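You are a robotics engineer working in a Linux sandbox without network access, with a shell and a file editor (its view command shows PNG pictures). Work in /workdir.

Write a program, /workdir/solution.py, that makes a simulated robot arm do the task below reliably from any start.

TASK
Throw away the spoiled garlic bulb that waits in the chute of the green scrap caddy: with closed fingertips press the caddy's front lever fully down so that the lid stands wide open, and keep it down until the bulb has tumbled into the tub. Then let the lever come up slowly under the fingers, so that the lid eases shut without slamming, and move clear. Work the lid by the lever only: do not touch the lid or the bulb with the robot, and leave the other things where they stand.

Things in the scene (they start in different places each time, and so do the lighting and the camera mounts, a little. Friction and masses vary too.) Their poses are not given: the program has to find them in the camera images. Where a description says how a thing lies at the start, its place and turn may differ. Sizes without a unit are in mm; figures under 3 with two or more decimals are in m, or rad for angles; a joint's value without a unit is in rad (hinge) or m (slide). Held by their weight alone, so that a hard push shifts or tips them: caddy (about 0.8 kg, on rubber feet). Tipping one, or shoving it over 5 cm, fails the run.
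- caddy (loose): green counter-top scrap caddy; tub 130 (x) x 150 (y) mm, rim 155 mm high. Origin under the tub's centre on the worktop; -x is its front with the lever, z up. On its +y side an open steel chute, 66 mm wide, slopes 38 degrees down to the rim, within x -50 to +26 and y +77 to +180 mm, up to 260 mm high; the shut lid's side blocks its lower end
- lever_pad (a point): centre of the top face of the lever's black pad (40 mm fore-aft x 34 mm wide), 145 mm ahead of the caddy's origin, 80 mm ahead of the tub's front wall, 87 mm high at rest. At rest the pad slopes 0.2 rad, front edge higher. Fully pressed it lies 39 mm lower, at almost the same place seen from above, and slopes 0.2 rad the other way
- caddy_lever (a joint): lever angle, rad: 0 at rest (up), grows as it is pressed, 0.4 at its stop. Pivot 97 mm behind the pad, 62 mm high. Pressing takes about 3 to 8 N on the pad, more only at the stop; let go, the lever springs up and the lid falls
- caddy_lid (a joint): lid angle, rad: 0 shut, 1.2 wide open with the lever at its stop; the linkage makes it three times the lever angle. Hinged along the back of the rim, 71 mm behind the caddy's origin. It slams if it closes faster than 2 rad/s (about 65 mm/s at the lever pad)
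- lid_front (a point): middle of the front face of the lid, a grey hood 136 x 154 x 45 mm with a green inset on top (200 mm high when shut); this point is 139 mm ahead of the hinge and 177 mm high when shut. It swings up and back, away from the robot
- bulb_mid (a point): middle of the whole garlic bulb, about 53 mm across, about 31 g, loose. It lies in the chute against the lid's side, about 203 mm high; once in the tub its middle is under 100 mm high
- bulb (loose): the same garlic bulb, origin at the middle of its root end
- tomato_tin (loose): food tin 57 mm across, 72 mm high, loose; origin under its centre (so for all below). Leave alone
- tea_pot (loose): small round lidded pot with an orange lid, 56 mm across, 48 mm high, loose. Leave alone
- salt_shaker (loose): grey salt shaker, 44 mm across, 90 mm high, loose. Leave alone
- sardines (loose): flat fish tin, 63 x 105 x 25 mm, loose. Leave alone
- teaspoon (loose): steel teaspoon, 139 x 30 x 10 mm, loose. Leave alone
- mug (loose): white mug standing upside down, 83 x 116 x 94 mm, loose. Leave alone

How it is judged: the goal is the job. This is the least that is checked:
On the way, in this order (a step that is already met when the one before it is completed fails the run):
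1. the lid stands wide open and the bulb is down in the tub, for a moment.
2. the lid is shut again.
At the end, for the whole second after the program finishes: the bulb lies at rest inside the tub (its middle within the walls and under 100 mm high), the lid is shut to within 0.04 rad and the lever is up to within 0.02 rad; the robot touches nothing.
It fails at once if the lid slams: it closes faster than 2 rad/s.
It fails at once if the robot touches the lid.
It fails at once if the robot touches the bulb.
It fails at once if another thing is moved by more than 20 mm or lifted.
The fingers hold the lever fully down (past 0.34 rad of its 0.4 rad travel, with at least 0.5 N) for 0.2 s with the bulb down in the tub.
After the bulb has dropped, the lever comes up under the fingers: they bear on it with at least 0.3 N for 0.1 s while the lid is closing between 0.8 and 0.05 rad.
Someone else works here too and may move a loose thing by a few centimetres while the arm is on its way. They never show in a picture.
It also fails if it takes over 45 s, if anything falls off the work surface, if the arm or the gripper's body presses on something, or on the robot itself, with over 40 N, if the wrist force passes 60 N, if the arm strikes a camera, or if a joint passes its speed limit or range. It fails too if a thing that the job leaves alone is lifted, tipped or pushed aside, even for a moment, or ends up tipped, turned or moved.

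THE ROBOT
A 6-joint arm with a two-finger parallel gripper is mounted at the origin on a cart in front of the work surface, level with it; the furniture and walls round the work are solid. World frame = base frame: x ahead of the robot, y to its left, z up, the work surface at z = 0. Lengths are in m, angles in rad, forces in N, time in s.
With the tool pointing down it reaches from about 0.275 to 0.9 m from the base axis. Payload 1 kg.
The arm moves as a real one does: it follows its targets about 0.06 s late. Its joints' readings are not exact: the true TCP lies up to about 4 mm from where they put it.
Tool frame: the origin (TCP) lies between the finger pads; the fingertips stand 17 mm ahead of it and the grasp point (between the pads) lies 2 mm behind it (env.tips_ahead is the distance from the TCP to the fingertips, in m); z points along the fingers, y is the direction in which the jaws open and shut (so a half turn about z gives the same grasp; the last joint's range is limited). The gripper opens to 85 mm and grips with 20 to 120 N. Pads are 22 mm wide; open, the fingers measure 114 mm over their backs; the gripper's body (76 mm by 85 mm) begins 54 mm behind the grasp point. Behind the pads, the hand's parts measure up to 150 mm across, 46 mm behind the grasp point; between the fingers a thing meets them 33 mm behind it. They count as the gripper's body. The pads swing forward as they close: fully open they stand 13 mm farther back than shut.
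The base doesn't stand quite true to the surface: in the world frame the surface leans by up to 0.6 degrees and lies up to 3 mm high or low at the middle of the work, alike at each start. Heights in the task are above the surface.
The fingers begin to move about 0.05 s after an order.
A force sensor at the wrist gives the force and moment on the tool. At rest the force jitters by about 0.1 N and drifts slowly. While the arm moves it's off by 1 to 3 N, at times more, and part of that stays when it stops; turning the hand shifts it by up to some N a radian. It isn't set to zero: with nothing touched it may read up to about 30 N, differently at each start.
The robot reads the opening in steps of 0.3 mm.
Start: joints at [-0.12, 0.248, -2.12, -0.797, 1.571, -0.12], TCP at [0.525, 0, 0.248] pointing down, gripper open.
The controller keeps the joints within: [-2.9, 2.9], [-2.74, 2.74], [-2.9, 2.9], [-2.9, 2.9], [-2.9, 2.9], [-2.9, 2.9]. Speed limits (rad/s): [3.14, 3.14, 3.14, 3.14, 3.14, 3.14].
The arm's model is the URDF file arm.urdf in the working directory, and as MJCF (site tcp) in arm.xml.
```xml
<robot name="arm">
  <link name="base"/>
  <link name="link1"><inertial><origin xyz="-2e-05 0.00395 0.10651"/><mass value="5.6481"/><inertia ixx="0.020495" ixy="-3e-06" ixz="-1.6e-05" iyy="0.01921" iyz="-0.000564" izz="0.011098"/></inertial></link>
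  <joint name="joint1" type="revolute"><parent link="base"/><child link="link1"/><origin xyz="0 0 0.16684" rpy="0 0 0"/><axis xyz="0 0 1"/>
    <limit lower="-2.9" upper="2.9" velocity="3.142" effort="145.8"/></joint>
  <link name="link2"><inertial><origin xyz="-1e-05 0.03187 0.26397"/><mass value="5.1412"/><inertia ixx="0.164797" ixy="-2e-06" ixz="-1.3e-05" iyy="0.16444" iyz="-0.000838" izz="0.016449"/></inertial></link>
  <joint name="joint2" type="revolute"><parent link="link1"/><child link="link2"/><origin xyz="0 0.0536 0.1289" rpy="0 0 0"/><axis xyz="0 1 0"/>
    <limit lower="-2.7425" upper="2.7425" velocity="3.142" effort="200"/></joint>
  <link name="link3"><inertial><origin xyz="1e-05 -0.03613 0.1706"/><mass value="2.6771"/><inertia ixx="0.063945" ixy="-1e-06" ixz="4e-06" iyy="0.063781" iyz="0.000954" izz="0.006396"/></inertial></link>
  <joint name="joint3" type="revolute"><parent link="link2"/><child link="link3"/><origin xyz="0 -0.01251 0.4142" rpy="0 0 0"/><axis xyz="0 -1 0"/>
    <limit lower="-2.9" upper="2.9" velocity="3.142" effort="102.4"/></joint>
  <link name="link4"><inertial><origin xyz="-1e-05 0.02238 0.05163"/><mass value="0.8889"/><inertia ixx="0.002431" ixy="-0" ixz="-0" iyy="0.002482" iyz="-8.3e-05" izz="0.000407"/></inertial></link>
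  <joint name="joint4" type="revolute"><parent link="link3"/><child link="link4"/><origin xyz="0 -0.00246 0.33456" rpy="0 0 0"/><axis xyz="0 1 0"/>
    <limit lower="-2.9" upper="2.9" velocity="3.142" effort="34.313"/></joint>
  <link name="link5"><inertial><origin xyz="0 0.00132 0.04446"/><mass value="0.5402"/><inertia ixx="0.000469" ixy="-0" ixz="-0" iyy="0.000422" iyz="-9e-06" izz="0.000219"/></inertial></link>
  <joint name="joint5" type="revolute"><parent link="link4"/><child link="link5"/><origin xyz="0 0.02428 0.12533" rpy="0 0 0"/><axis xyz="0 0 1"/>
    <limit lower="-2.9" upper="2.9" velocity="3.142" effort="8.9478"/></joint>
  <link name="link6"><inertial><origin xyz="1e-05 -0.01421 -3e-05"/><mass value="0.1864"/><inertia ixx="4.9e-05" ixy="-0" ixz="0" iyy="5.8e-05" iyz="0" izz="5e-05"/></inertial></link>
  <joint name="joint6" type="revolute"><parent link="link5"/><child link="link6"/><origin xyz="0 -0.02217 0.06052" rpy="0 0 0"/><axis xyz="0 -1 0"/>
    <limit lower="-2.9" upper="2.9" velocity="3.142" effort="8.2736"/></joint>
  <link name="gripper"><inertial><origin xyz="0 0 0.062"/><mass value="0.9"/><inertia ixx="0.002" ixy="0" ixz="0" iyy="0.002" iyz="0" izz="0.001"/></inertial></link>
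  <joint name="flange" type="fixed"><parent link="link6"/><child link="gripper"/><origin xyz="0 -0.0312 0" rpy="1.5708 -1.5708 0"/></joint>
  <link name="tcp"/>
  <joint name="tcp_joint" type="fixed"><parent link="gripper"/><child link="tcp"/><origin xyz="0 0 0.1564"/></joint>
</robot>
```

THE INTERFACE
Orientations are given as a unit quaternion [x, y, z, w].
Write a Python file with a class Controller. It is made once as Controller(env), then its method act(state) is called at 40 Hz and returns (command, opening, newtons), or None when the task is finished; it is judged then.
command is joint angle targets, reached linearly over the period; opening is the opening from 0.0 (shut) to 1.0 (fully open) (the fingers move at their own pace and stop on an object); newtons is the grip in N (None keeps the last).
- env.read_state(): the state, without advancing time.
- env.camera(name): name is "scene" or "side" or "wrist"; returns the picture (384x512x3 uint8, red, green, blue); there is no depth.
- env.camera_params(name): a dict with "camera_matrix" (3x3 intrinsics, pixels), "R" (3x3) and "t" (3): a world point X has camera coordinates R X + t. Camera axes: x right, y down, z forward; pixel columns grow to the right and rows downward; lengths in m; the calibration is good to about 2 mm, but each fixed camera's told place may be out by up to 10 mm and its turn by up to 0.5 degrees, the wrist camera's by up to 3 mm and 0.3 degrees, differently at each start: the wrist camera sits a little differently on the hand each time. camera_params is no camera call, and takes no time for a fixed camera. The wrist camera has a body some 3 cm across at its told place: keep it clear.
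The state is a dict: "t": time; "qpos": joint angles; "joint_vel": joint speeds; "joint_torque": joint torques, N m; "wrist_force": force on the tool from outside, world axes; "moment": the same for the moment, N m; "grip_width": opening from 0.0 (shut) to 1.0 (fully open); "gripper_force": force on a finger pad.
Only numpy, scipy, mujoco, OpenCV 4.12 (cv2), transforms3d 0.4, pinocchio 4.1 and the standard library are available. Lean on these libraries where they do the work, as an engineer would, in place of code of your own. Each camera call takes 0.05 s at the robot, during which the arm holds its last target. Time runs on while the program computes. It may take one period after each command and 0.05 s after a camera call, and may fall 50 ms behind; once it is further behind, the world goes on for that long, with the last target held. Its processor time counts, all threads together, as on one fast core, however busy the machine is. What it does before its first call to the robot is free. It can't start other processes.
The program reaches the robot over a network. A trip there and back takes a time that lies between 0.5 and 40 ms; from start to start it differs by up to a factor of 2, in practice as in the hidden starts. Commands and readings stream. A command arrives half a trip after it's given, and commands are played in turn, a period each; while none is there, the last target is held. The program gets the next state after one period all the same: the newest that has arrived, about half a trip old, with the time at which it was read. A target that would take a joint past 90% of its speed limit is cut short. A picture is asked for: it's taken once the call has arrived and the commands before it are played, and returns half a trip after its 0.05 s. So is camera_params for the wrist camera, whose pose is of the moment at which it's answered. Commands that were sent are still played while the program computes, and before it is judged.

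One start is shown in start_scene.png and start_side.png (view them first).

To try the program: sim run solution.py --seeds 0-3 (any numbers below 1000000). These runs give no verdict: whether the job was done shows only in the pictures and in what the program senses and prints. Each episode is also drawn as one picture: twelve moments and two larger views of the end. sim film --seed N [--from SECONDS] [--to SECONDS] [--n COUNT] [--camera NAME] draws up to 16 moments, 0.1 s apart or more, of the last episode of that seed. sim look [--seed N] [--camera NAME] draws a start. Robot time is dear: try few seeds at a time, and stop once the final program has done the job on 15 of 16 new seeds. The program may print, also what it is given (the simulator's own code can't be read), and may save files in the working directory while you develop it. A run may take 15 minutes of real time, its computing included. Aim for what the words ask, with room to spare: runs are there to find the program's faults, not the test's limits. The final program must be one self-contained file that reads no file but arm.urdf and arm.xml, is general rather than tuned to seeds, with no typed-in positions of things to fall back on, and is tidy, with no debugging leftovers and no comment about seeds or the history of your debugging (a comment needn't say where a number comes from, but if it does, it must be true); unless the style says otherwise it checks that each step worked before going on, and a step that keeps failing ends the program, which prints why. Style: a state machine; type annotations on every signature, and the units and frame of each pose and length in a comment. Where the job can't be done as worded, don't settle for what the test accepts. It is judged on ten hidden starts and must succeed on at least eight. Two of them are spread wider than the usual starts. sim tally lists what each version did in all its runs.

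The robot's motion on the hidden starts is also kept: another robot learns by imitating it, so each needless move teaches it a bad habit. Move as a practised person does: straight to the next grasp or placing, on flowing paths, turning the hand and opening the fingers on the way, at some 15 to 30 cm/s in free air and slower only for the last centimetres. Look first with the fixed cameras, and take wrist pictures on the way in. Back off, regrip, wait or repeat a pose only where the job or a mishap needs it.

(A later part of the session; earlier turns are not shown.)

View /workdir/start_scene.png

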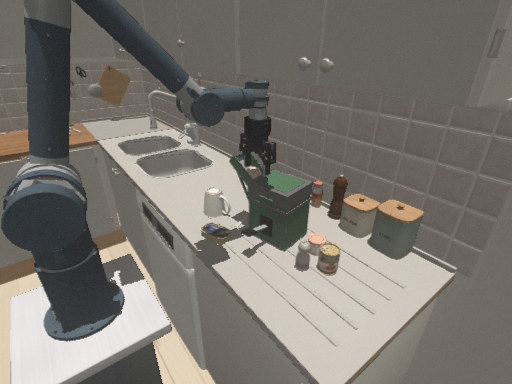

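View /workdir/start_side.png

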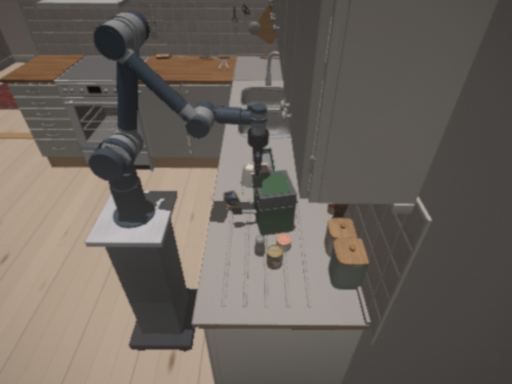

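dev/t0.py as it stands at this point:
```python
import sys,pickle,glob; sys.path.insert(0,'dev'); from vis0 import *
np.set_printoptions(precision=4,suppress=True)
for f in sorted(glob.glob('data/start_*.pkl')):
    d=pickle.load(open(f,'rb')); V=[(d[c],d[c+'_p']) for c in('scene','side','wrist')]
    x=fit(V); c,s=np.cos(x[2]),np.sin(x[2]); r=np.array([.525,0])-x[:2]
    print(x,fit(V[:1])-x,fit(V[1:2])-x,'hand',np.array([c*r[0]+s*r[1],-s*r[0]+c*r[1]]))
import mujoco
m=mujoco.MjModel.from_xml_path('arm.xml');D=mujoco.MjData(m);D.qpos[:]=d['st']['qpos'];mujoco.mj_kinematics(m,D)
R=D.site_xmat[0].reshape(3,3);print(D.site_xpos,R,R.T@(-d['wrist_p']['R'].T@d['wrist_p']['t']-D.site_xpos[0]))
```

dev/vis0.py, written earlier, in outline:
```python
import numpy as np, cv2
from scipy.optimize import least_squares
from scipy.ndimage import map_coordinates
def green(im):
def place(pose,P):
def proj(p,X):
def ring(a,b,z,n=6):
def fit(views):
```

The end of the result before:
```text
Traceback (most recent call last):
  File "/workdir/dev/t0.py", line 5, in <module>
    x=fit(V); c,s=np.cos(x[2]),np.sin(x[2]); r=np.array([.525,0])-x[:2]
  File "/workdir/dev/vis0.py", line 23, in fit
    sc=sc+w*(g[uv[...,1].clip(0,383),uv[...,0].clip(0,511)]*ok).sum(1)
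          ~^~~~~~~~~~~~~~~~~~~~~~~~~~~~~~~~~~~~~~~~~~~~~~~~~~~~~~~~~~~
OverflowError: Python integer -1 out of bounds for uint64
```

```bash
cd /workdir; sed -i 's/\*ok).sum(1)/*ok).sum(1).astype(int)/' dev/vis0.py; python dev/t0.py
```

```text
[0.5903 0.1846 0.3045] [0.0018 0.0026 0.1748] [ 0.0058 -0.0113 -0.0365] hand [-0.1177 -0.1566]
[ 0.5806 -0.08   -0.2975] [-0.0068  0.0036  0.0093] [0.0077 0.0099 0.026 ] hand [-0.0766  0.0602]
[ 0.6237 -0.0939 -0.3471] [ 0.0092  0.0027 -0.0139] [-0.0029 -0.0012  0.0168] hand [-0.1248  0.0548]
[ 0.5723 -0.0764  0.0536] [-0.0093 -0.0012  0.0208] [ 0.0044 -0.008   0.0273] hand [-0.0431  0.0788]
[ 0.61   -0.0919 -0.3   ] [-0.0058  0.0029  0.0062] [-0.006  -0.0061 -0.0054] hand [-0.1084  0.0627]
[ 0.5805  0.0796 -0.1592] [-0.0069  0.0014  0.0098] [-0.0076  0.013   0.0523] hand [-0.0422 -0.0874]
[ 0.5886 -0.1039 -0.0926] [ 0.0065  0.002  -0.0094] [ 0.0052 -0.0008  0.0085] hand [-0.0729  0.0976]
[ 0.557   0.1539 -0.189 ] [-0.005  -0.0017  0.0207] [-0.0229 -0.2283  0.1134] hand [-0.0025 -0.1572]
[0.5973 0.1439 0.1965] [0.0011 0.0038 0.3091] [ 0.0005 -0.0118  0.002 ] hand [-0.099 -0.127]
[ 0.5818 -0.1655  0.2108] [-0.0016  0.0088  0.0291] [-0.0071  0.0027  0.0279] hand [-0.0209  0.1738]
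[[0.5208 0.0006 0.2444]] [[ 0.9999  0.0001 -0.0124]
 [ 0.0001 -1.      0.0015]
 [-0.0124 -0.0015 -0.9999]] [ 0.065  -0.0075 -0.1241]
```

```bash
cd /workdir; cat dev/vis0.py > dev/exp1.py; cat >> dev/exp1.py <<'E'
import mujoco, pickle, os
from scipy.spatial.transform import Rotation as Rot
class Controller:
    def __init__(s,env):
        s.env=env; s.m=mujoco.MjModel.from_xml_path('arm.xml'); s.d=mujoco.MjData(s.m); s.g=None; s.log=[]; s.pics=[]; s.op=1.; s.tag=''
    def fk(s,q):
        s.d.qpos[:]=q; mujoco.mj_kinematics(s.m,s.d); R=s.d.site_xmat[0].reshape(3,3).copy()
        return s.d.site_xpos[0]+R@[-.011,0,.017],R
    def ik(s,p,R):
        q=s.q.copy()
        for _ in range(4):
            p0,R0=s.fk(q); mujoco.mj_comPos(s.m,s.d); J=np.zeros((6,6)); mujoco.mj_jac(s.m,s.d,J[:3],J[3:],p0,s.m.site_bodyid[0])
            q+=np.linalg.solve(J,np.r_[p-p0,Rot.from_matrix(R@R0.T).as_rotvec()])
        s.q=q; s.p=p; return q
    def pic(s,c):
        a=s.env.read_state(); im=s.env.camera(c); b=s.env.read_state(); p=s.env.camera_params(c); e=s.env.read_state()
        s.pics.append(dict(c=c,im=im,p=p,a=a,b=b,e=e,tag=s.tag)); return im,p
    def act(s,st):
        s.st=st
        if s.g is None: s.g=s.run()
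        try: q=next(s.g)
        except StopIteration:
            pickle.dump((s.x,s.log,s.pics),open('data/e1_%.3f_%.3f.pkl'%tuple(s.x[:2]),'wb')); print(s.x); return None
        s.log.append((st,s.p.copy(),s.fk(st['qpos'])[0],s.tag)); return q,s.op,40.
    def run(s):
        s.q=s.st['qpos'].copy(); p0,R0=s.fk(s.q)
        x=s.x=fit([s.pic(c) for c in('scene','side','wrist')])
        Rc=Rot.from_euler('z',x[2]).as_matrix(); o=np.r_[x[:2],0]
        R1=Rc@Rot.from_euler('y',-.45).as_matrix()@np.diag([1,-1,-1]); rv=Rot.from_matrix(R1@R0.T).as_rotvec()
        a=Rc.T@(p0-o); B=np.array([a,[-.16,a[1],.29],[-.19,0,.22],[-.145,0,.11]])
        N=70; s.tag='go'
        for i in range(1,N+1):
            u=i/N; u=u*u*(3-2*u); p=np.array([(1-u)**3,3*u*(1-u)**2,3*u*u*(1-u),u**3])@B
            if u>.3: s.op=0.
            yield s.ik(o+Rc@p,Rot.from_rotvec(rv*min(1,u*1.3)).as_matrix()@R0)
            if i in(35,45,55,N): s.pic('wrist')
        for i in range(16): yield s.q
        s.tag='hover'; s.pic('wrist'); s.pic('scene'); s.pic('side')
        s.tag='down'; f0=s.st['wrist_force'].copy(); z=.11
        def at(z):
            return s.ik(o+Rc@[-.048-np.sqrt(.1002**2-(min(z,.087)-.062)**2),0,z],R1)
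        while z>.040 and (s.st['wrist_force']-f0)[2]<12:
            z-=.025*(.03 if z>.06 else .012); yield at(z)
        s.tag='hold'
        for i in range(24):
            yield s.q
            if i%8==0: s.pic('scene')
        s.pic('side'); s.pic('wrist'); s.tag='up'
        while z<.105:
            z+=.025*.028; yield at(z)
        for i in range(8): yield s.q
        s.pic('scene'); s.pic('wrist')
E
sim run dev/exp1.py --seeds 1,2,9; ls data pics run
```

```text
seed 1: ran (11.2 s, 0.14 s of it while the program computed)
  peaks (forces smoothed over 0.04 s; joint_speed as a share of its limit): {'wrist_N': 10.85, 'joint_speed': 0.75}
  printed:
    [0.5903475  0.18464921 0.30445423]
seed 2: ran (11.35 s, 0.12 s of it while the program computed)
  peaks (forces smoothed over 0.04 s; joint_speed as a share of its limit): {'wrist_N': 10.73, 'joint_speed': 0.84}
  printed:
    [ 0.58062548 -0.0800417  -0.297458  ]
seed 9: ran (11.21 s, 0.16 s of it while the program computed)
  peaks (forces smoothed over 0.04 s; joint_speed as a share of its limit): {'wrist_N': 10.22, 'joint_speed': 0.48}
  printed:
    [ 0.58177268 -0.16554121  0.2107868 ]
seed 1 drawn, picture: /workdir/pics/film_13_1.png
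seed 2 drawn, picture: /workdir/pics/film_13_2.png
seed 9 drawn, picture: /workdir/pics/film_13_9.png
3 run
data:
e1_0.581_-0.080.pkl
e1_0.582_-0.166.pkl
e1_0.590_0.185.pkl
start_00.pkl
start_01.pkl
start_02.pkl
start_03.pkl
start_04.pkl
start_05.pkl
start_06.pkl
start_07.pkl
start_08.pkl
start_09.pkl

pics:
d.png
film_13_1.png
film_13_2.png
film_13_9.png
g.png
look_1.png
look_2.png
s.png
w.png
ls: cannot access 'run': No such file or directory
```

```bash
cd /workdir; python -c "import matplotlib" ; cat > dev/t1.py <<'E'
import sys,pickle,glob; sys.path.insert(0,'dev'); from vis0 import *
np.set_printoptions(precision=4,suppress=True,linewidth=150)
rows=[]
for f in sorted(glob.glob('data/e1_*.pkl')):
    x,log,pics=pickle.load(open(f,'rb')); print(f)
    W=[p for p in pics if p['c']=='wrist'][1:]
    rows.append(np.hstack([W[i]['im'] for i in(0,1,2,4)]))
    for p in W[:3]: print(p['a']['t'],p['b']['t'],p['e']['t'])
    f0=[l for l in log if l[3]=='go'][-1][0]['wrist_force']
    for i,(st,c,p,tag) in enumerate(log):
        if (tag!='go' and i%4==0) or i%10==0: print(tag,'%.2f'%st['t'],(c*1000).round(1),((p-c)*1000).round(1),(st['wrist_force']-f0).round(1),round(st['grip_width'],2))
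cv2.imwrite('pics/w.png',np.vstack(rows)[...,::-1])
E
python dev/t1.py
```

View /workdir/pics/film_13_2.png

View /workdir/pics/w.png

```text
data/e1_0.581_-0.080.pkl
1.2167 1.2833 1.3083
1.5583 1.625 1.6417
1.8917 1.9667 1.9833
go 0.00 [509.4   0.6 227.6] [ 0.1 -0.  -0.1] [ 0.2  0.3 -0. ] 1.0
go 0.59 [496.8   3.8 238.2] [ 4.6 -2.  -7.8] [0.9 0.2 0.1] 1.0
go 0.84 [470.7   5.5 250.4] [ 9.8 -0.2 -3.2] [0.8 0.3 0.4] 1.0
go 1.09 [443.5  -1.1 243.5] [9.2 5.4 7.1] [ 0.5 -0.1  1. ] 0.92
go 1.43 [427.1 -14.6 211.5] [ 9.3  6.7 24.2] [ 2.5 -0.5  4. ] 0.33
go 1.77 [426.9 -27.8 165.3] [ 3.7  5.7 27.1] [ 1.2 -1.1  5.6] 0.0
go 2.11 [436.7 -35.6 124.7] [-2.1  3.1 18.2] [ 0.6 -0.3  0.4] 0.0
go 2.36 [442.  -37.5 110. ] [0.5 0.9 3. ] [ 0.2  0.4 -0.4] 0.0
go 2.70 [442.  -37.5 110. ] [0.8 0.  1. ] [ 0.  -0.1  0.3] 0.0
down 3.12 [442.  -37.5 107.7] [ 0.5 -0.1  2.5] [ 0.2  0.1 -0.1] 0.0
down 3.17 [442.  -37.5 106.2] [ 0.5 -0.1  3.7] [ 0.4 -0.1  1.2] 0.0
down 3.23 [442.  -37.5 104.7] [-0.3  0.   3.1] [ 0.3 -0.5 -0.1] 0.0
down 3.33 [442.  -37.5 101.7] [-0.9  0.2  2.5] [ 0.4 -0.3  0.4] 0.0
down 3.42 [442.  -37.5  98.7] [-0.6  0.1  2.4] [0.1 0.1 0.3] 0.0
down 3.52 [442.  -37.5  95.7] [-0.4  0.1  2.5] [0.4 0.1 0.4] 0.0
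down 3.62 [442.  -37.5  92.7] [-0.2  0.   2.6] [ 0.1 -0.6  0.3] 0.0
down 3.67 [442.  -37.5  91.2] [-0.1  0.   2.7] [-0.2 -0.6  0.6] 0.0
down 3.73 [442.  -37.5  89.7] [-0.1 -0.   2.7] [-0.3 -0.2  0.5] 0.0
down 3.83 [441.9 -37.5  86.7] [ 0.  -0.   2.7] [-0.1  0.3  0.6] 0.0
down 3.92 [441.2 -37.3  83.7] [ 0.7 -0.2  2.8] [0.3 0.5 0.8] 0.0
down 4.03 [440.6 -37.1  80.7] [ 1.1 -0.3  4.4] [-3.   0.9  7.5] -0.0
down 4.12 [440.1 -37.   77.7] [ 0.8 -0.3  4. ] [-2.9  0.7  5.8] -0.0
down 4.17 [439.9 -36.9  76.2] [ 0.6 -0.2  3.8] [-4.   1.3  5.9] -0.0
down 4.22 [439.7 -36.8  74.7] [ 0.6 -0.2  3.8] [-3.5  1.6  6.1] -0.0
down 4.33 [439.4 -36.7  71.7] [ 0.3 -0.1  3.6] [-3.1  1.4  5.4] -0.0
down 4.42 [439.2 -36.7  68.7] [ 0.1 -0.   3.5] [-4.1  1.8  5.3] -0.0
down 4.53 [439.  -36.6  65.7] [-0.1  0.   3.2] [-4.5  2.1  5.3] -0.0
down 4.62 [438.9 -36.6  62.7] [-0.2  0.1  2.8] [-3.8  1.5  4.5] -0.0
down 4.67 [438.9 -36.6  61.2] [-0.2  0.1  2.8] [-4.2  1.9  4.8] -0.0
down 4.72 [439.  -36.6  59.7] [-0.1  0.1  2.7] [-3.4  1.7  4.4] -0.0
down 4.83 [439.  -36.6  58.5] [-0.2  0.1  0.8] [-2.9  2.1  2.7] -0.0
down 4.92 [439.  -36.6  57.3] [-0.1  0.   0.9] [-3.8  1.6  3.6] -0.0
down 5.03 [439.1 -36.7  56.1] [-0.   0.   1.1] [-3.2  1.5  3. ] -0.0
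down 5.12 [439.2 -36.7  54.9] [ 0.2 -0.1  1.4] [-2.5  1.1  3.3] -0.0
down 5.17 [439.2 -36.7  54.3] [ 0.2 -0.1  1.3] [-2.3  1.3  2.9] -0.0
down 5.22 [439.3 -36.7  53.7] [ 0.2 -0.1  1.2] [-2.1  1.4  2.9] -0.0
down 5.33 [439.4 -36.7  52.5] [ 0.1 -0.1  1.2] [-1.7  1.5  2.9] -0.0
down 5.42 [439.5 -36.8  51.3] [ 0.  -0.1  1.2] [-1.9  1.8  3. ] -0.0
down 5.53 [439.6 -36.8  50.1] [ 0.  -0.1  1.1] [-2.2  1.5  2.8] -0.0
down 5.62 [439.7 -36.9  48.9] [-0.1 -0.1  1.1] [-1.5  1.6  2.8] -0.0
down 5.67 [439.8 -36.9  48.3] [-0.1 -0.   1.1] [-1.3  1.5  2.5] -0.0
down 5.72 [439.9 -36.9  47.7] [-0.1 -0.   1.1] [-1.1  1.4  2.9] -0.0
down 5.83 [440.1 -37.   46.5] [-0.1 -0.   1. ] [-1.2  1.5  2.6] -0.0
down 5.92 [440.3 -37.   45.3] [-0.2  0.   1.3] [-3.2  1.8  4.7] -0.0
down 6.03 [440.5 -37.1  44.1] [-0.2  0.   2. ] [-5.9  2.9  8.5] -0.0
down 6.12 [440.7 -37.1  42.9] [-0.2 -0.2  2.4] [-5.7  2.5  8.8] -0.0
down 6.17 [440.8 -37.2  42.3] [-0.3 -0.2  2.2] [-5.9  2.5  8.5] -0.0
down 6.22 [440.9 -37.2  41.7] [-0.4 -0.2  2.1] [-6.   2.3  8.3] -0.0
down 6.33 [441.2 -37.3  40.5] [-0.4 -0.3  2.2] [-6.   2.   8.3] -0.0
hold 6.42 [441.3 -37.3  39.9] [-0.4 -0.4  1.5] [-6.5  1.8  8.3] -0.0
hold 6.59 [441.3 -37.3  39.9] [-0.3 -0.5  0.8] [-6.4  1.5  8.1] -0.0
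hold 6.69 [441.3 -37.3  39.9] [-0.3 -0.5  0.8] [-6.5  1.6  7.8] -0.0
hold 6.81 [441.3 -37.3  39.9] [-0.3 -0.5  0.9] [-6.   1.5  8.3] -0.0
hold 6.86 [441.3 -37.3  39.9] [-0.3 -0.5  0.9] [-6.2  1.6  8.4] -0.0
hold 6.96 [441.3 -37.3  39.9] [-0.4 -0.5  0.8] [-6.4  1.7  7.8] -0.0
hold 7.13 [441.3 -37.3  39.9] [-0.4 -0.5  0.8] [-6.5  1.5  7.9] -0.0
up 7.38 [441.  -37.2  41.3] [-0.1 -0.6 -0.6] [-6.5  1.6  7.9] -0.0
up 7.48 [440.5 -37.1  44.1] [ 0.5 -0.8 -3.2] [-6.4  1.6  6.9] -0.0
up 7.53 [440.2 -37.   45.5] [ 1.  -0.9 -3.4] [-3.2  0.7  4.9] -0.0
up 7.58 [440.  -36.9  46.9] [ 1.9 -1.2 -2.8] [ 1.4 -0.5  5. ] -0.0
up 7.68 [439.7 -36.8  49.7] [ 1.5 -1.1 -3. ] [ 1.3 -0.7  2.2] -0.0
up 7.78 [439.4 -36.7  52.5] [ 1.  -1.  -2.7] [ 0.8 -0.1  2.3] -0.0
up 7.88 [439.1 -36.7  55.3] [ 0.9 -1.  -2.3] [ 2.  -0.9  2.9] -0.0
up 7.98 [439.  -36.6  58.1] [ 0.7 -0.9 -2.2] [ 2.2 -0.5  3.3] -0.0
up 8.03 [439.  -36.6  59.5] [ 0.5 -0.9 -2.3] [ 2.3 -0.7  3.2] -0.0
up 8.08 [438.9 -36.6  60.9] [ 0.4 -0.8 -2.3] [ 2.  -0.5  3.5] -0.0
up 8.18 [438.9 -36.6  63.7] [-0.1 -0.6 -2.5] [ 0.5 -1.4  3.8] -0.0
up 8.28 [439.  -36.6  66.5] [-0.5 -0.4 -2.6] [-0.9 -1.   3.9] -0.0
up 8.38 [439.2 -36.7  69.3] [-0.4 -0.4 -2.6] [-0.3 -1.4  3.9] -0.0
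up 8.48 [439.4 -36.8  72.1] [-0.4 -0.4 -2.5] [ 0.1 -2.   3.9] -0.0
up 8.53 [439.6 -36.8  73.5] [-0.5 -0.4 -2.6] [-0.6 -1.5  4.3] 0.0
up 8.58 [439.7 -36.9  74.9] [-0.6 -0.3 -2.6] [-1.4 -2.1  3.7] 0.0
up 8.68 [440.1 -37.   77.7] [-0.7 -0.3 -2.6] [-1.8 -1.7  4.6] 0.0
up 8.78 [440.6 -37.1  80.5] [-0.7 -0.2 -2.5] [-2.1 -2.4  4.4] 0.0
up 8.88 [441.1 -37.3  83.4] [-0.6  0.1 -2.5] [-2.2 -1.8  4.9] 0.0
up 8.98 [441.8 -37.5  86.2] [-0.8  0.5 -2.8] [-0.4 -2.2  1.7] -0.0
up 9.03 [442.  -37.5  87.6] [-0.2  0.9 -3.1] [ 1.6 -1.2  1.2] -0.0
up 9.08 [442.  -37.5  89. ] [ 0.3  0.9 -2.8] [ 2.2 -1.   1.4] -0.0
up 9.18 [442.  -37.5  91.8] [-0.3  1.3 -3.7] [ 0.5  0.1 -0.9] 0.0
up 9.28 [442.  -37.5  94.6] [-0.2  1.3 -3.3] [ 0.2 -0.2 -0.2] 0.0
up 9.38 [442.  -37.5  97.4] [-0.2  1.  -3. ] [-0.2  0.1  0.4] 0.0
up 9.48 [442.  -37.5 100.2] [-0.1  0.7 -2.9] [-0.1  0.2 -0.1] 0.0
up 9.53 [442.  -37.5 101.6] [-0.1  0.7 -2.8] [ 0.2 -0.2 -0.1] 0.0
up 9.58 [442.  -37.5 103. ] [-0.   0.6 -2.7] [ 0.2 -0.3 -0.2] 0.0
up 9.68 [442.  -37.5 105.1] [-0.   0.5 -2. ] [ 0.5 -0.2  0. ] 0.0
up 9.78 [442.  -37.5 105.1] [0.2 0.4 0.7] [-0.2  0.   1. ] 0.0
data/e1_0.582_-0.166.pkl
1.225 1.2917 1.3
1.55 1.6167 1.625
1.875 1.9333 1.95
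go 0.00 [509.4   0.5 227.7] [ 0.2  0.  -0.1] [ 0.4 -0.4 -0.2] 1.0
go 0.60 [487.1  -6.5 238.3] [ 8.6  5.4 -7.5] [ 1.6  0.5 -0. ] 1.0
go 0.85 [448.1 -34.3 250.4] [11.5 14.2 -3.9] [1.2 0.9 0.7] 1.0
go 1.10 [418.6 -86.7 243.5] [ 6.5 22.   5.6] [-0.6 -0.7  1. ] 0.91
go 1.43 [ 410.7 -145.3  211.5] [ 2.6 19.6 19.8] [ 1.1 -1.8  3.1] 0.35
go 1.75 [ 420.2 -184.4  165.3] [-2.2  9.2 22.3] [ 2.6 -5.1  4.1] 0.0
go 2.08 [ 434.2 -196.   124.7] [-4.4  0.9 15.5] [ 1.2 -0.8  1.1] 0.0
go 2.33 [ 440.  -195.9  110. ] [-1.6 -0.7  1.5] [ 0.3 -0.3 -1.2] 0.0
go 2.65 [ 440.  -195.9  110. ] [ 0.  -0.3  0.9] [ 0.1 -0.1 -0.2] 0.0
down 3.05 [ 440.  -195.9  107.8] [ 0.1 -0.   2.3] [ 0.1 -0.5 -0.1] 0.0
down 3.10 [ 440.  -195.9  106.2] [ 0.4 -0.2  3.4] [-0.  -0.1  0.8] 0.0
down 3.15 [ 440.  -195.9  104.8] [ 0.1 -0.1  2.9] [-0.  -0.2 -0.6] 0.0
down 3.25 [ 440.  -195.9  101.8] [-0.   0.1  2.4] [ 0.5 -0.2 -0.3] 0.0
down 3.35 [ 440.  -195.9   98.7] [-0.   0.1  2.3] [ 0.1 -0.7  0.4] 0.0
down 3.45 [ 440.  -195.9   95.7] [0.  0.  2.4] [-0.1 -0.4 -0.5] 0.0
down 3.55 [ 440.  -195.9   92.7] [0.  0.  2.4] [ 0.4 -0.9 -0.4] 0.0
down 3.60 [ 440.  -195.9   91.2] [0.  0.  2.4] [ 0.3 -0.4  0.2] 0.0
down 3.65 [ 440.  -195.9   89.7] [ 0.1 -0.   2.5] [ 0.4  0.1 -0.1] 0.0
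down 3.75 [ 439.9 -195.9   86.7] [ 0.1 -0.   2.5] [-0.2 -0.8 -0.4] 0.0
down 3.85 [ 439.2 -196.    83.7] [0.7 0.2 2.5] [ 0.2 -1.  -0.2] 0.0
down 3.95 [ 438.6 -196.2   80.7] [1.1 0.5 3.1] [-2.1 -0.4  4.3] -0.0
down 4.05 [ 438.1 -196.3   77.7] [1.2 0.5 3.8] [-4.  -0.5  6.3] -0.0
down 4.10 [ 437.8 -196.3   76.2] [1.  0.5 3.5] [-4.  -1.3  5.3] -0.0
down 4.15 [ 437.6 -196.4   74.7] [0.9 0.4 3.5] [-4.1 -0.7  6.1] -0.0
down 4.25 [ 437.3 -196.4   71.7] [0.7 0.4 3.3] [-4.  -1.3  5.6] -0.0
down 4.35 [ 437.1 -196.5   68.7] [0.6 0.3 3.2] [-4.2 -0.9  5.6] -0.0
down 4.45 [ 436.9 -196.5   65.7] [0.4 0.3 3. ] [-4.  -0.9  4.7] -0.0
down 4.55 [ 436.9 -196.5   62.7] [0.2 0.3 2.8] [-4.  -1.1  5.1] -0.0
down 4.60 [ 436.9 -196.5   61.2] [0.1 0.2 2.7] [-3.8 -0.9  4.3] -0.0
down 4.65 [ 436.9 -196.5   59.7] [-0.   0.2  2.5] [-3.6 -1.   4.1] -0.0
down 4.75 [ 436.9 -196.5   58.5] [-0.2  0.2  0.6] [-2.7 -1.6  2.6] -0.0
down 4.85 [ 437.  -196.5   57.3] [-0.2  0.2  0.7] [-3.9 -0.7  3.6] -0.0
down 4.95 [ 437.  -196.5   56.1] [0.1 0.2 1.1] [-2.2 -0.5  2.9] -0.0
down 5.05 [ 437.1 -196.5   54.9] [0.3 0.1 1.3] [-2.5 -0.7  3.3] -0.0
down 5.10 [ 437.1 -196.5   54.3] [0.3 0.2 1.2] [-1.9 -0.5  3.1] -0.0
down 5.15 [ 437.2 -196.5   53.7] [0.2 0.2 1.2] [-2.1 -0.7  3.2] -0.0
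down 5.25 [ 437.3 -196.5   52.5] [0.2 0.2 1.1] [-1.7 -0.7  3. ] -0.0
down 5.35 [ 437.4 -196.4   51.3] [0.1 0.2 1.1] [-1.6 -0.2  2.7] -0.0
down 5.45 [ 437.5 -196.4   50.1] [0.1 0.2 1.1] [-1.2 -0.   2.6] -0.0
down 5.55 [ 437.7 -196.4   48.9] [0.  0.2 1.1] [-1.   0.   2.7] -0.0
down 5.60 [ 437.8 -196.4   48.3] [-0.   0.1  1.1] [-1.1  0.2  2.6] -0.0
down 5.65 [ 437.8 -196.3   47.7] [-0.   0.1  1.1] [-1.3  0.4  2.5] 0.0
down 5.75 [ 438.  -196.3   46.5] [-0.1  0.1  1. ] [-0.6  0.8  2.6] 0.0
down 5.85 [ 438.2 -196.3   45.3] [-0.1 -0.2  1.2] [-1.4  1.7  3.7] 0.0
down 5.95 [ 438.4 -196.2   44.1] [ 0.  -0.8  2. ] [-2.8  1.2  7.1] 0.0
down 6.05 [ 438.6 -196.2   42.9] [-0.3 -1.5  2. ] [-3.3  0.7  6.9] 0.0
down 6.10 [ 438.8 -196.1   42.3] [-0.6 -1.8  1.9] [-4.1  0.1  6.9] 0.0
down 6.15 [ 438.9 -196.1   41.7] [-0.7 -2.1  1.9] [-4.4 -0.3  7.3] 0.0
down 6.25 [ 439.1 -196.1   40.5] [-0.8 -2.5  2. ] [-4.8 -0.7  7.6] 0.0
hold 6.35 [ 439.3 -196.    39.9] [-0.8 -2.8  1.4] [-5.5 -1.5  7.7] 0.0
hold 6.52 [ 439.3 -196.    39.9] [-0.9 -3.   0.8] [-4.8 -1.4  7.8] 0.0
hold 6.62 [ 439.3 -196.    39.9] [-0.8 -3.   0.9] [-5.2 -1.5  7.8] 0.0
hold 6.72 [ 439.3 -196.    39.9] [-0.8 -3.   0.8] [-5.4 -1.7  7.7] 0.0
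hold 6.78 [ 439.3 -196.    39.9] [-0.8 -3.   0.9] [-5.3 -1.6  8. ] 0.0
hold 6.88 [ 439.3 -196.    39.9] [-0.9 -3.   0.8] [-5.4 -1.5  7.6] 0.0
hold 7.04 [ 439.3 -196.    39.9] [-0.8 -3.   0.9] [-5.5 -1.6  8.1] 0.0
up 7.28 [ 439.  -196.1   41.3] [-0.5 -2.9 -0.5] [-5.3 -1.7  8. ] 0.0
up 7.38 [ 438.4 -196.2   44.1] [ 0.1 -2.9 -2.9] [-4.8 -1.6  5. ] 0.0
up 7.42 [ 438.2 -196.3   45.5] [ 1.  -2.6 -2.7] [-2.9 -0.6  4.6] 0.0
up 7.47 [ 438.  -196.3   46.9] [ 2.4 -2.3 -1.7] [-0.1 -0.2  5.6] 0.0
up 7.58 [ 437.6 -196.4   49.7] [ 2.2 -2.3 -2.4] [ 1.5 -1.   2.3] -0.0
up 7.67 [ 437.3 -196.5   52.5] [ 1.2 -1.5 -2.8] [ 1.1 -2.1  2.1] -0.0
up 7.78 [ 437.1 -196.5   55.3] [ 0.9 -0.9 -2.4] [ 0.9 -2.   2.8] -0.0
up 7.88 [ 436.9 -196.5   58.1] [ 0.7 -0.3 -2.2] [ 0.9 -1.9  2.2] -0.0
up 7.92 [ 436.9 -196.5   59.5] [ 0.6 -0.2 -2.2] [ 0.8 -2.2  2.6] -0.0
up 7.97 [ 436.9 -196.5   60.9] [ 0.6 -0.  -2.1] [ 1.1 -1.8  3.1] -0.0
up 8.07 [ 436.9 -196.5   63.7] [ 0.5  0.1 -2. ] [ 1.8 -2.1  3.4] -0.0
up 8.18 [ 437.  -196.5   66.5] [ 0.5  0.2 -1.9] [ 1.6 -1.9  3.3] -0.0
up 8.28 [ 437.1 -196.5   69.3] [ 0.2  0.1 -2.1] [ 1.4 -2.2  3.5] -0.0
up 8.38 [ 437.4 -196.4   72.1] [-0.3 -0.1 -2.3] [-0.2 -2.3  4.1] -0.0
up 8.43 [ 437.5 -196.4   73.5] [-0.5 -0.1 -2.3] [-0.6 -1.8  3.9] -0.0
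up 8.47 [ 437.7 -196.4   74.9] [-0.5 -0.1 -2.3] [-0.6 -1.6  4.6] -0.0
up 8.57 [ 438.1 -196.3   77.7] [-0.6 -0.2 -2.3] [-0.5 -1.1  4.5] -0.0
up 8.68 [ 438.5 -196.2   80.5] [-1.  -0.4 -2.4] [-1.1 -0.1  4.6] -0.0
up 8.78 [ 439.1 -196.1   83.4] [-1.3 -0.5 -2.5] [-1.5  0.6  5. ] -0.0
up 8.88 [ 439.7 -195.9   86.2] [-0.8 -0.1 -2.7] [3.1 0.2 1.1] -0.0
up 8.93 [ 440.  -195.9   87.6] [-0.9 -0.3 -2.8] [ 1.4 -0.2  0.8] -0.0
up 8.97 [ 440.  -195.9   89. ] [-1.4 -0.5 -3.6] [-0.1 -0.9 -1.3] 0.0
up 9.07 [ 440.  -195.9   91.8] [-0.9 -0.2 -3.2] [-0.3 -0.4 -0.4] 0.0
up 9.18 [ 440.  -195.9   94.6] [-0.7 -0.2 -3. ] [ 0.3 -0.1  0.2] 0.0
up 9.28 [ 440.  -195.9   97.4] [-0.5 -0.2 -2.8] [ 0.2 -0.7 -0.1] 0.0
up 9.38 [ 440.  -195.9  100.2] [-0.4 -0.2 -2.6] [ 0.2 -0.  -0.6] 0.0
up 9.43 [ 440.  -195.9  101.6] [-0.3 -0.2 -2.6] [-0.1 -0.9 -0.4] 0.0
up 9.47 [ 440.  -195.9  103. ] [-0.3 -0.2 -2.5] [ 0.3 -0.9 -0.2] 0.0
up 9.57 [ 440.  -195.9  105.1] [-0.2 -0.1 -1.8] [-0.1 -0.8 -0.4] 0.0
up 9.68 [ 440.  -195.9  105.1] [ 0.2 -0.2  0.7] [ 0.4 -0.4  0.7] 0.0
data/e1_0.590_0.185.pkl
1.2167 1.275 1.2917
1.5417 1.6 1.6167
1.8667 1.925 1.9417
go 0.00 [509.4   0.6 227.6] [ 0.   0.  -0.1] [ 0.3 -0.4 -0.1] 1.0
go 0.59 [503.7   0.8 238.2] [ 0.9  0.5 -7.1] [ 0.9  0.1 -0.5] 1.0
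go 0.84 [487.4  12.7 250.4] [ 6.2 -7.  -2.6] [ 0.3 -0.5  0.4] 1.0
go 1.09 [463.8  45.5 243.5] [  8.4 -15.6   6.9] [-0.9  0.1  0.6] 0.91
go 1.42 [444.2  89.1 211.5] [ 10.3 -16.8  22.6] [2.8 0.1 4.6] 0.35
go 1.74 [439.2 123.4 165.3] [  5.1 -11.2  24.8] [-1.   0.8  4.2] 0.0
go 2.07 [446.9 138.6 124.7] [-1.4 -3.8 16.4] [-0.1  1.2  0.7] 0.0
go 2.32 [452.  141.2 110. ] [ 0.7 -1.1  2.6] [ 1.   0.2 -0.2] 0.0
go 2.64 [452.  141.2 110. ] [ 0.7 -0.1  1. ] [0.2 0.1 0. ] 0.0
down 3.04 [452.  141.2 107.7] [0.4 0.1 2.5] [ 0.1 -0.2 -0.2] 0.0
down 3.09 [452.  141.2 106.2] [0.3 0.1 3.5] [0.1 0.2 0.4] 0.0
down 3.14 [452.  141.2 104.7] [-0.4 -0.1  2.7] [-0.1 -0.1 -0.1] 0.0
down 3.24 [452.  141.2 101.7] [-0.6 -0.   2.2] [ 0.2  0.2 -0.4] 0.0
down 3.34 [452.  141.2  98.7] [-0.4  0.   2.2] [-0.3 -0.1 -0.2] 0.0
down 3.44 [452.  141.2  95.7] [-0.2  0.   2.3] [ 0.3 -0.3  0.8] 0.0
down 3.54 [452.  141.2  92.7] [-0.1  0.   2.4] [-0.2 -0.1 -0.5] 0.0
down 3.59 [452.  141.2  91.2] [-0.1  0.   2.4] [ 0.3  0.1 -0.6] 0.0
down 3.64 [452.  141.2  89.7] [-0.   0.   2.5] [ 0.8 -0.2 -0.7] 0.0
down 3.74 [451.9 141.2  86.7] [0.  0.1 2.5] [ 0.7  0.  -0.1] 0.0
down 3.84 [451.2 140.9  83.7] [0.8 0.3 3. ] [-2.1 -0.4  3.6] -0.0
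down 3.94 [450.7 140.8  80.7] [0.9 0.3 4.2] [-4.  -1.5  5.7] -0.0
down 4.04 [450.2 140.6  77.7] [0.6 0.3 3.6] [-3.4 -1.   5.6] -0.0
down 4.09 [449.9 140.5  76.2] [0.5 0.3 3.6] [-3.5 -1.4  5.5] -0.0
down 4.14 [449.7 140.5  74.7] [0.4 0.3 3.6] [-3.2 -1.3  5.8] -0.0
down 4.24 [449.4 140.4  71.7] [0.3 0.3 3.4] [-3.4 -1.9  5. ] -0.0
down 4.34 [449.2 140.3  68.7] [0.1 0.3 3.2] [-3.4 -2.   5.1] -0.0
down 4.44 [449.  140.2  65.7] [-0.1  0.2  2.9] [-3.6 -2.2  4.7] -0.0
down 4.54 [449.  140.2  62.7] [-0.2  0.2  2.6] [-3.1 -2.   4.4] -0.0
down 4.59 [449.  140.2  61.2] [-0.3  0.2  2.5] [-3.3 -2.2  4.1] -0.0
down 4.64 [449.  140.2  59.7] [-0.3  0.2  2.4] [-2.9 -2.1  3.9] -0.0
down 4.74 [449.  140.2  58.5] [-0.4  0.2  0.5] [-2.1 -1.5  2.5] -0.0
down 4.84 [449.1 140.3  57.3] [-0.3  0.2  0.7] [-3.4 -1.9  3.5] -0.0
down 4.94 [449.1 140.3  56.1] [-0.1  0.5  1.2] [-2.2 -1.5  3.1] -0.0
down 5.04 [449.2 140.3  54.9] [-0.1  0.4  1.1] [-2.6 -1.3  3.1] -0.0
down 5.09 [449.2 140.3  54.3] [-0.1  0.4  1.1] [-2.6 -1.1  3.2] -0.0
down 5.14 [449.3 140.3  53.7] [-0.1  0.4  1.1] [-2.2 -1.1  3.2] -0.0
down 5.24 [449.4 140.4  52.5] [-0.1  0.4  1. ] [-2.2 -0.2  2.6] -0.0
down 5.34 [449.5 140.4  51.3] [-0.1  0.4  1. ] [-2.3 -0.6  2.7] -0.0
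down 5.44 [449.6 140.4  50.1] [-0.2  0.4  1. ] [-2.  -0.4  2.6] -0.0
down 5.54 [449.8 140.5  48.9] [-0.2  0.4  1. ] [-1.7 -0.2  2.8] -0.0
down 5.59 [449.9 140.5  48.3] [-0.2  0.4  1. ] [-1.9 -0.   2.3] -0.0
down 5.64 [449.9 140.5  47.7] [-0.2  0.4  1. ] [-1.8 -0.1  2.1] -0.0
down 5.74 [450.1 140.6  46.5] [-0.2  0.4  1.4] [-4.9 -0.6  5.5] -0.0
down 5.84 [450.3 140.6  45.3] [-0.   0.3  2.2] [-5.8 -1.3  8.6] -0.0
down 5.94 [450.5 140.7  44.1] [0.1 0.1 2.4] [-6.2 -1.5  8.5] -0.0
down 6.04 [450.7 140.8  42.9] [-0.  -0.1  2.2] [-6.  -2.   8.2] -0.0
down 6.09 [450.8 140.8  42.3] [ 0.  -0.2  2.2] [-5.9 -1.7  8.2] -0.0
down 6.14 [450.9 140.8  41.7] [ 0.1 -0.3  2.2] [-6.  -1.7  8.3] -0.0
down 6.24 [451.2 140.9  40.5] [-0.  -0.5  2.2] [-6.7 -2.   8.5] -0.0
hold 6.34 [451.3 141.   39.9] [ 0.1 -0.7  1.5] [-7.1 -2.6  8. ] -0.0
hold 6.50 [451.3 141.   39.9] [ 0.2 -0.8  0.9] [-5.6 -2.7  7.7] -0.0
hold 6.60 [451.3 141.   39.9] [ 0.3 -0.7  1. ] [-5.6 -2.5  7.7] -0.0
hold 6.72 [451.3 141.   39.9] [ 0.3 -0.8  1. ] [-5.8 -2.8  7.9] -0.0
hold 6.77 [451.3 141.   39.9] [ 0.3 -0.7  1.1] [-5.5 -2.6  8.2] -0.0
hold 6.87 [451.3 141.   39.9] [ 0.2 -0.8  0.9] [-5.6 -2.5  7.4] -0.0
hold 7.03 [451.3 141.   39.9] [ 0.3 -0.7  1. ] [-5.6 -2.5  7.9] -0.0
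up 7.27 [451.  140.9  41.3] [ 0.6 -0.7 -0.4] [-5.5 -2.7  7.7] -0.0
up 7.37 [450.5 140.7  44.1] [ 1.2 -0.5 -3. ] [-5.8 -2.6  6.2] -0.0
up 7.42 [450.3 140.6  45.5] [ 1.8 -0.3 -2.8] [-2.3 -1.8  4.2] -0.0
up 7.47 [450.  140.6  46.9] [ 2.8  0.1 -1.9] [ 2.3 -0.7  5.1] -0.0
up 7.57 [449.7 140.4  49.7] [ 2.4  0.2 -2. ] [ 1.5 -0.3  1.5] -0.0
up 7.67 [449.4 140.4  52.5] [ 0.8 -0.  -2.9] [ 1.5 -1.1  2. ] -0.0
up 7.77 [449.2 140.3  55.3] [ 0.8 -0.1 -2.3] [ 1.8 -0.7  3.3] -0.0
up 7.87 [449.  140.2  58.1] [ 0.7 -0.2 -2.1] [ 1.8 -0.1  2.8] -0.0
up 7.92 [449.  140.2  59.5] [ 0.7 -0.2 -2. ] [ 1.9 -0.4  3.3] -0.0
up 7.97 [449.  140.2  60.9] [ 0.6 -0.2 -2. ] [ 3.  -0.1  3.2] -0.0
up 8.07 [449.  140.2  63.7] [ 0.3 -0.3 -2.1] [1.6 0.2 3.1] -0.0
up 8.17 [449.1 140.3  66.5] [-0.1 -0.4 -2.3] [ 1.1 -1.1  3.6] -0.0
up 8.27 [449.2 140.3  69.3] [-0.3 -0.4 -2.4] [ 0.2 -1.2  3.7] -0.0
up 8.37 [449.5 140.4  72.1] [-0.2 -0.4 -2.3] [ 0.3 -1.4  4.2] -0.0
up 8.42 [449.6 140.4  73.5] [-0.2 -0.5 -2.3] [ 0.7 -1.4  4.4] -0.0
up 8.47 [449.8 140.5  74.9] [-0.3 -0.5 -2.3] [ 0.4 -1.5  3.7] -0.0
up 8.57 [450.2 140.6  77.7] [-0.4 -0.6 -2.4] [-0.6 -1.6  4.1] -0.0
up 8.67 [450.6 140.7  80.5] [-0.5 -0.6 -2.3] [-1.  -1.4  4.4] -0.0
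up 8.77 [451.2 140.9  83.4] [-0.5 -0.6 -2.3] [-0.4 -1.6  4.6] -0.0
up 8.87 [451.8 141.1  86.2] [-0.5 -0.7 -2.3] [-1.4 -1.7  5. ] -0.0
up 8.92 [452.  141.2  87.6] [-0.4 -0.6 -2.3] [-1.9 -1.2  4.8] -0.0
up 8.97 [452.  141.2  89. ] [-0.2 -0.6 -2.7] [ 1.4 -0.8  0.8] -0.0
up 9.07 [452.  141.2  91.8] [-0.3 -0.3 -3.3] [ 0.  -0.1 -0.5] -0.0
up 9.17 [452.  141.2  94.6] [-0.5 -0.4 -3.3] [ 0.2 -0.5  0.1] 0.0
up 9.27 [452.  141.2  97.4] [-0.4 -0.1 -3. ] [ 0.3  0.1 -0.1] 0.0
up 9.37 [452.  141.2 100.2] [-0.3  0.1 -2.7] [ 0.2 -0.5  0.2] 0.0
up 9.42 [452.  141.2 101.6] [-0.3  0.2 -2.6] [-0.   0.1 -0.2] 0.0
up 9.47 [452.  141.2 103. ] [-0.2  0.2 -2.6] [ 0.1  0.  -0.1] 0.0
up 9.57 [452.  141.2 105.1] [-0.2  0.1 -1.8] [0.3 0.1 0.4] 0.0
up 9.67 [452.  141.2 105.1] [0.2 0.2 0.7] [ 0.5 -0.1  0.9] 0.0
Traceback (most recent call last):
  File "<string>", line 1, in <module>
    import matplotlib
ModuleNotFoundError: No module named 'matplotlib'
```

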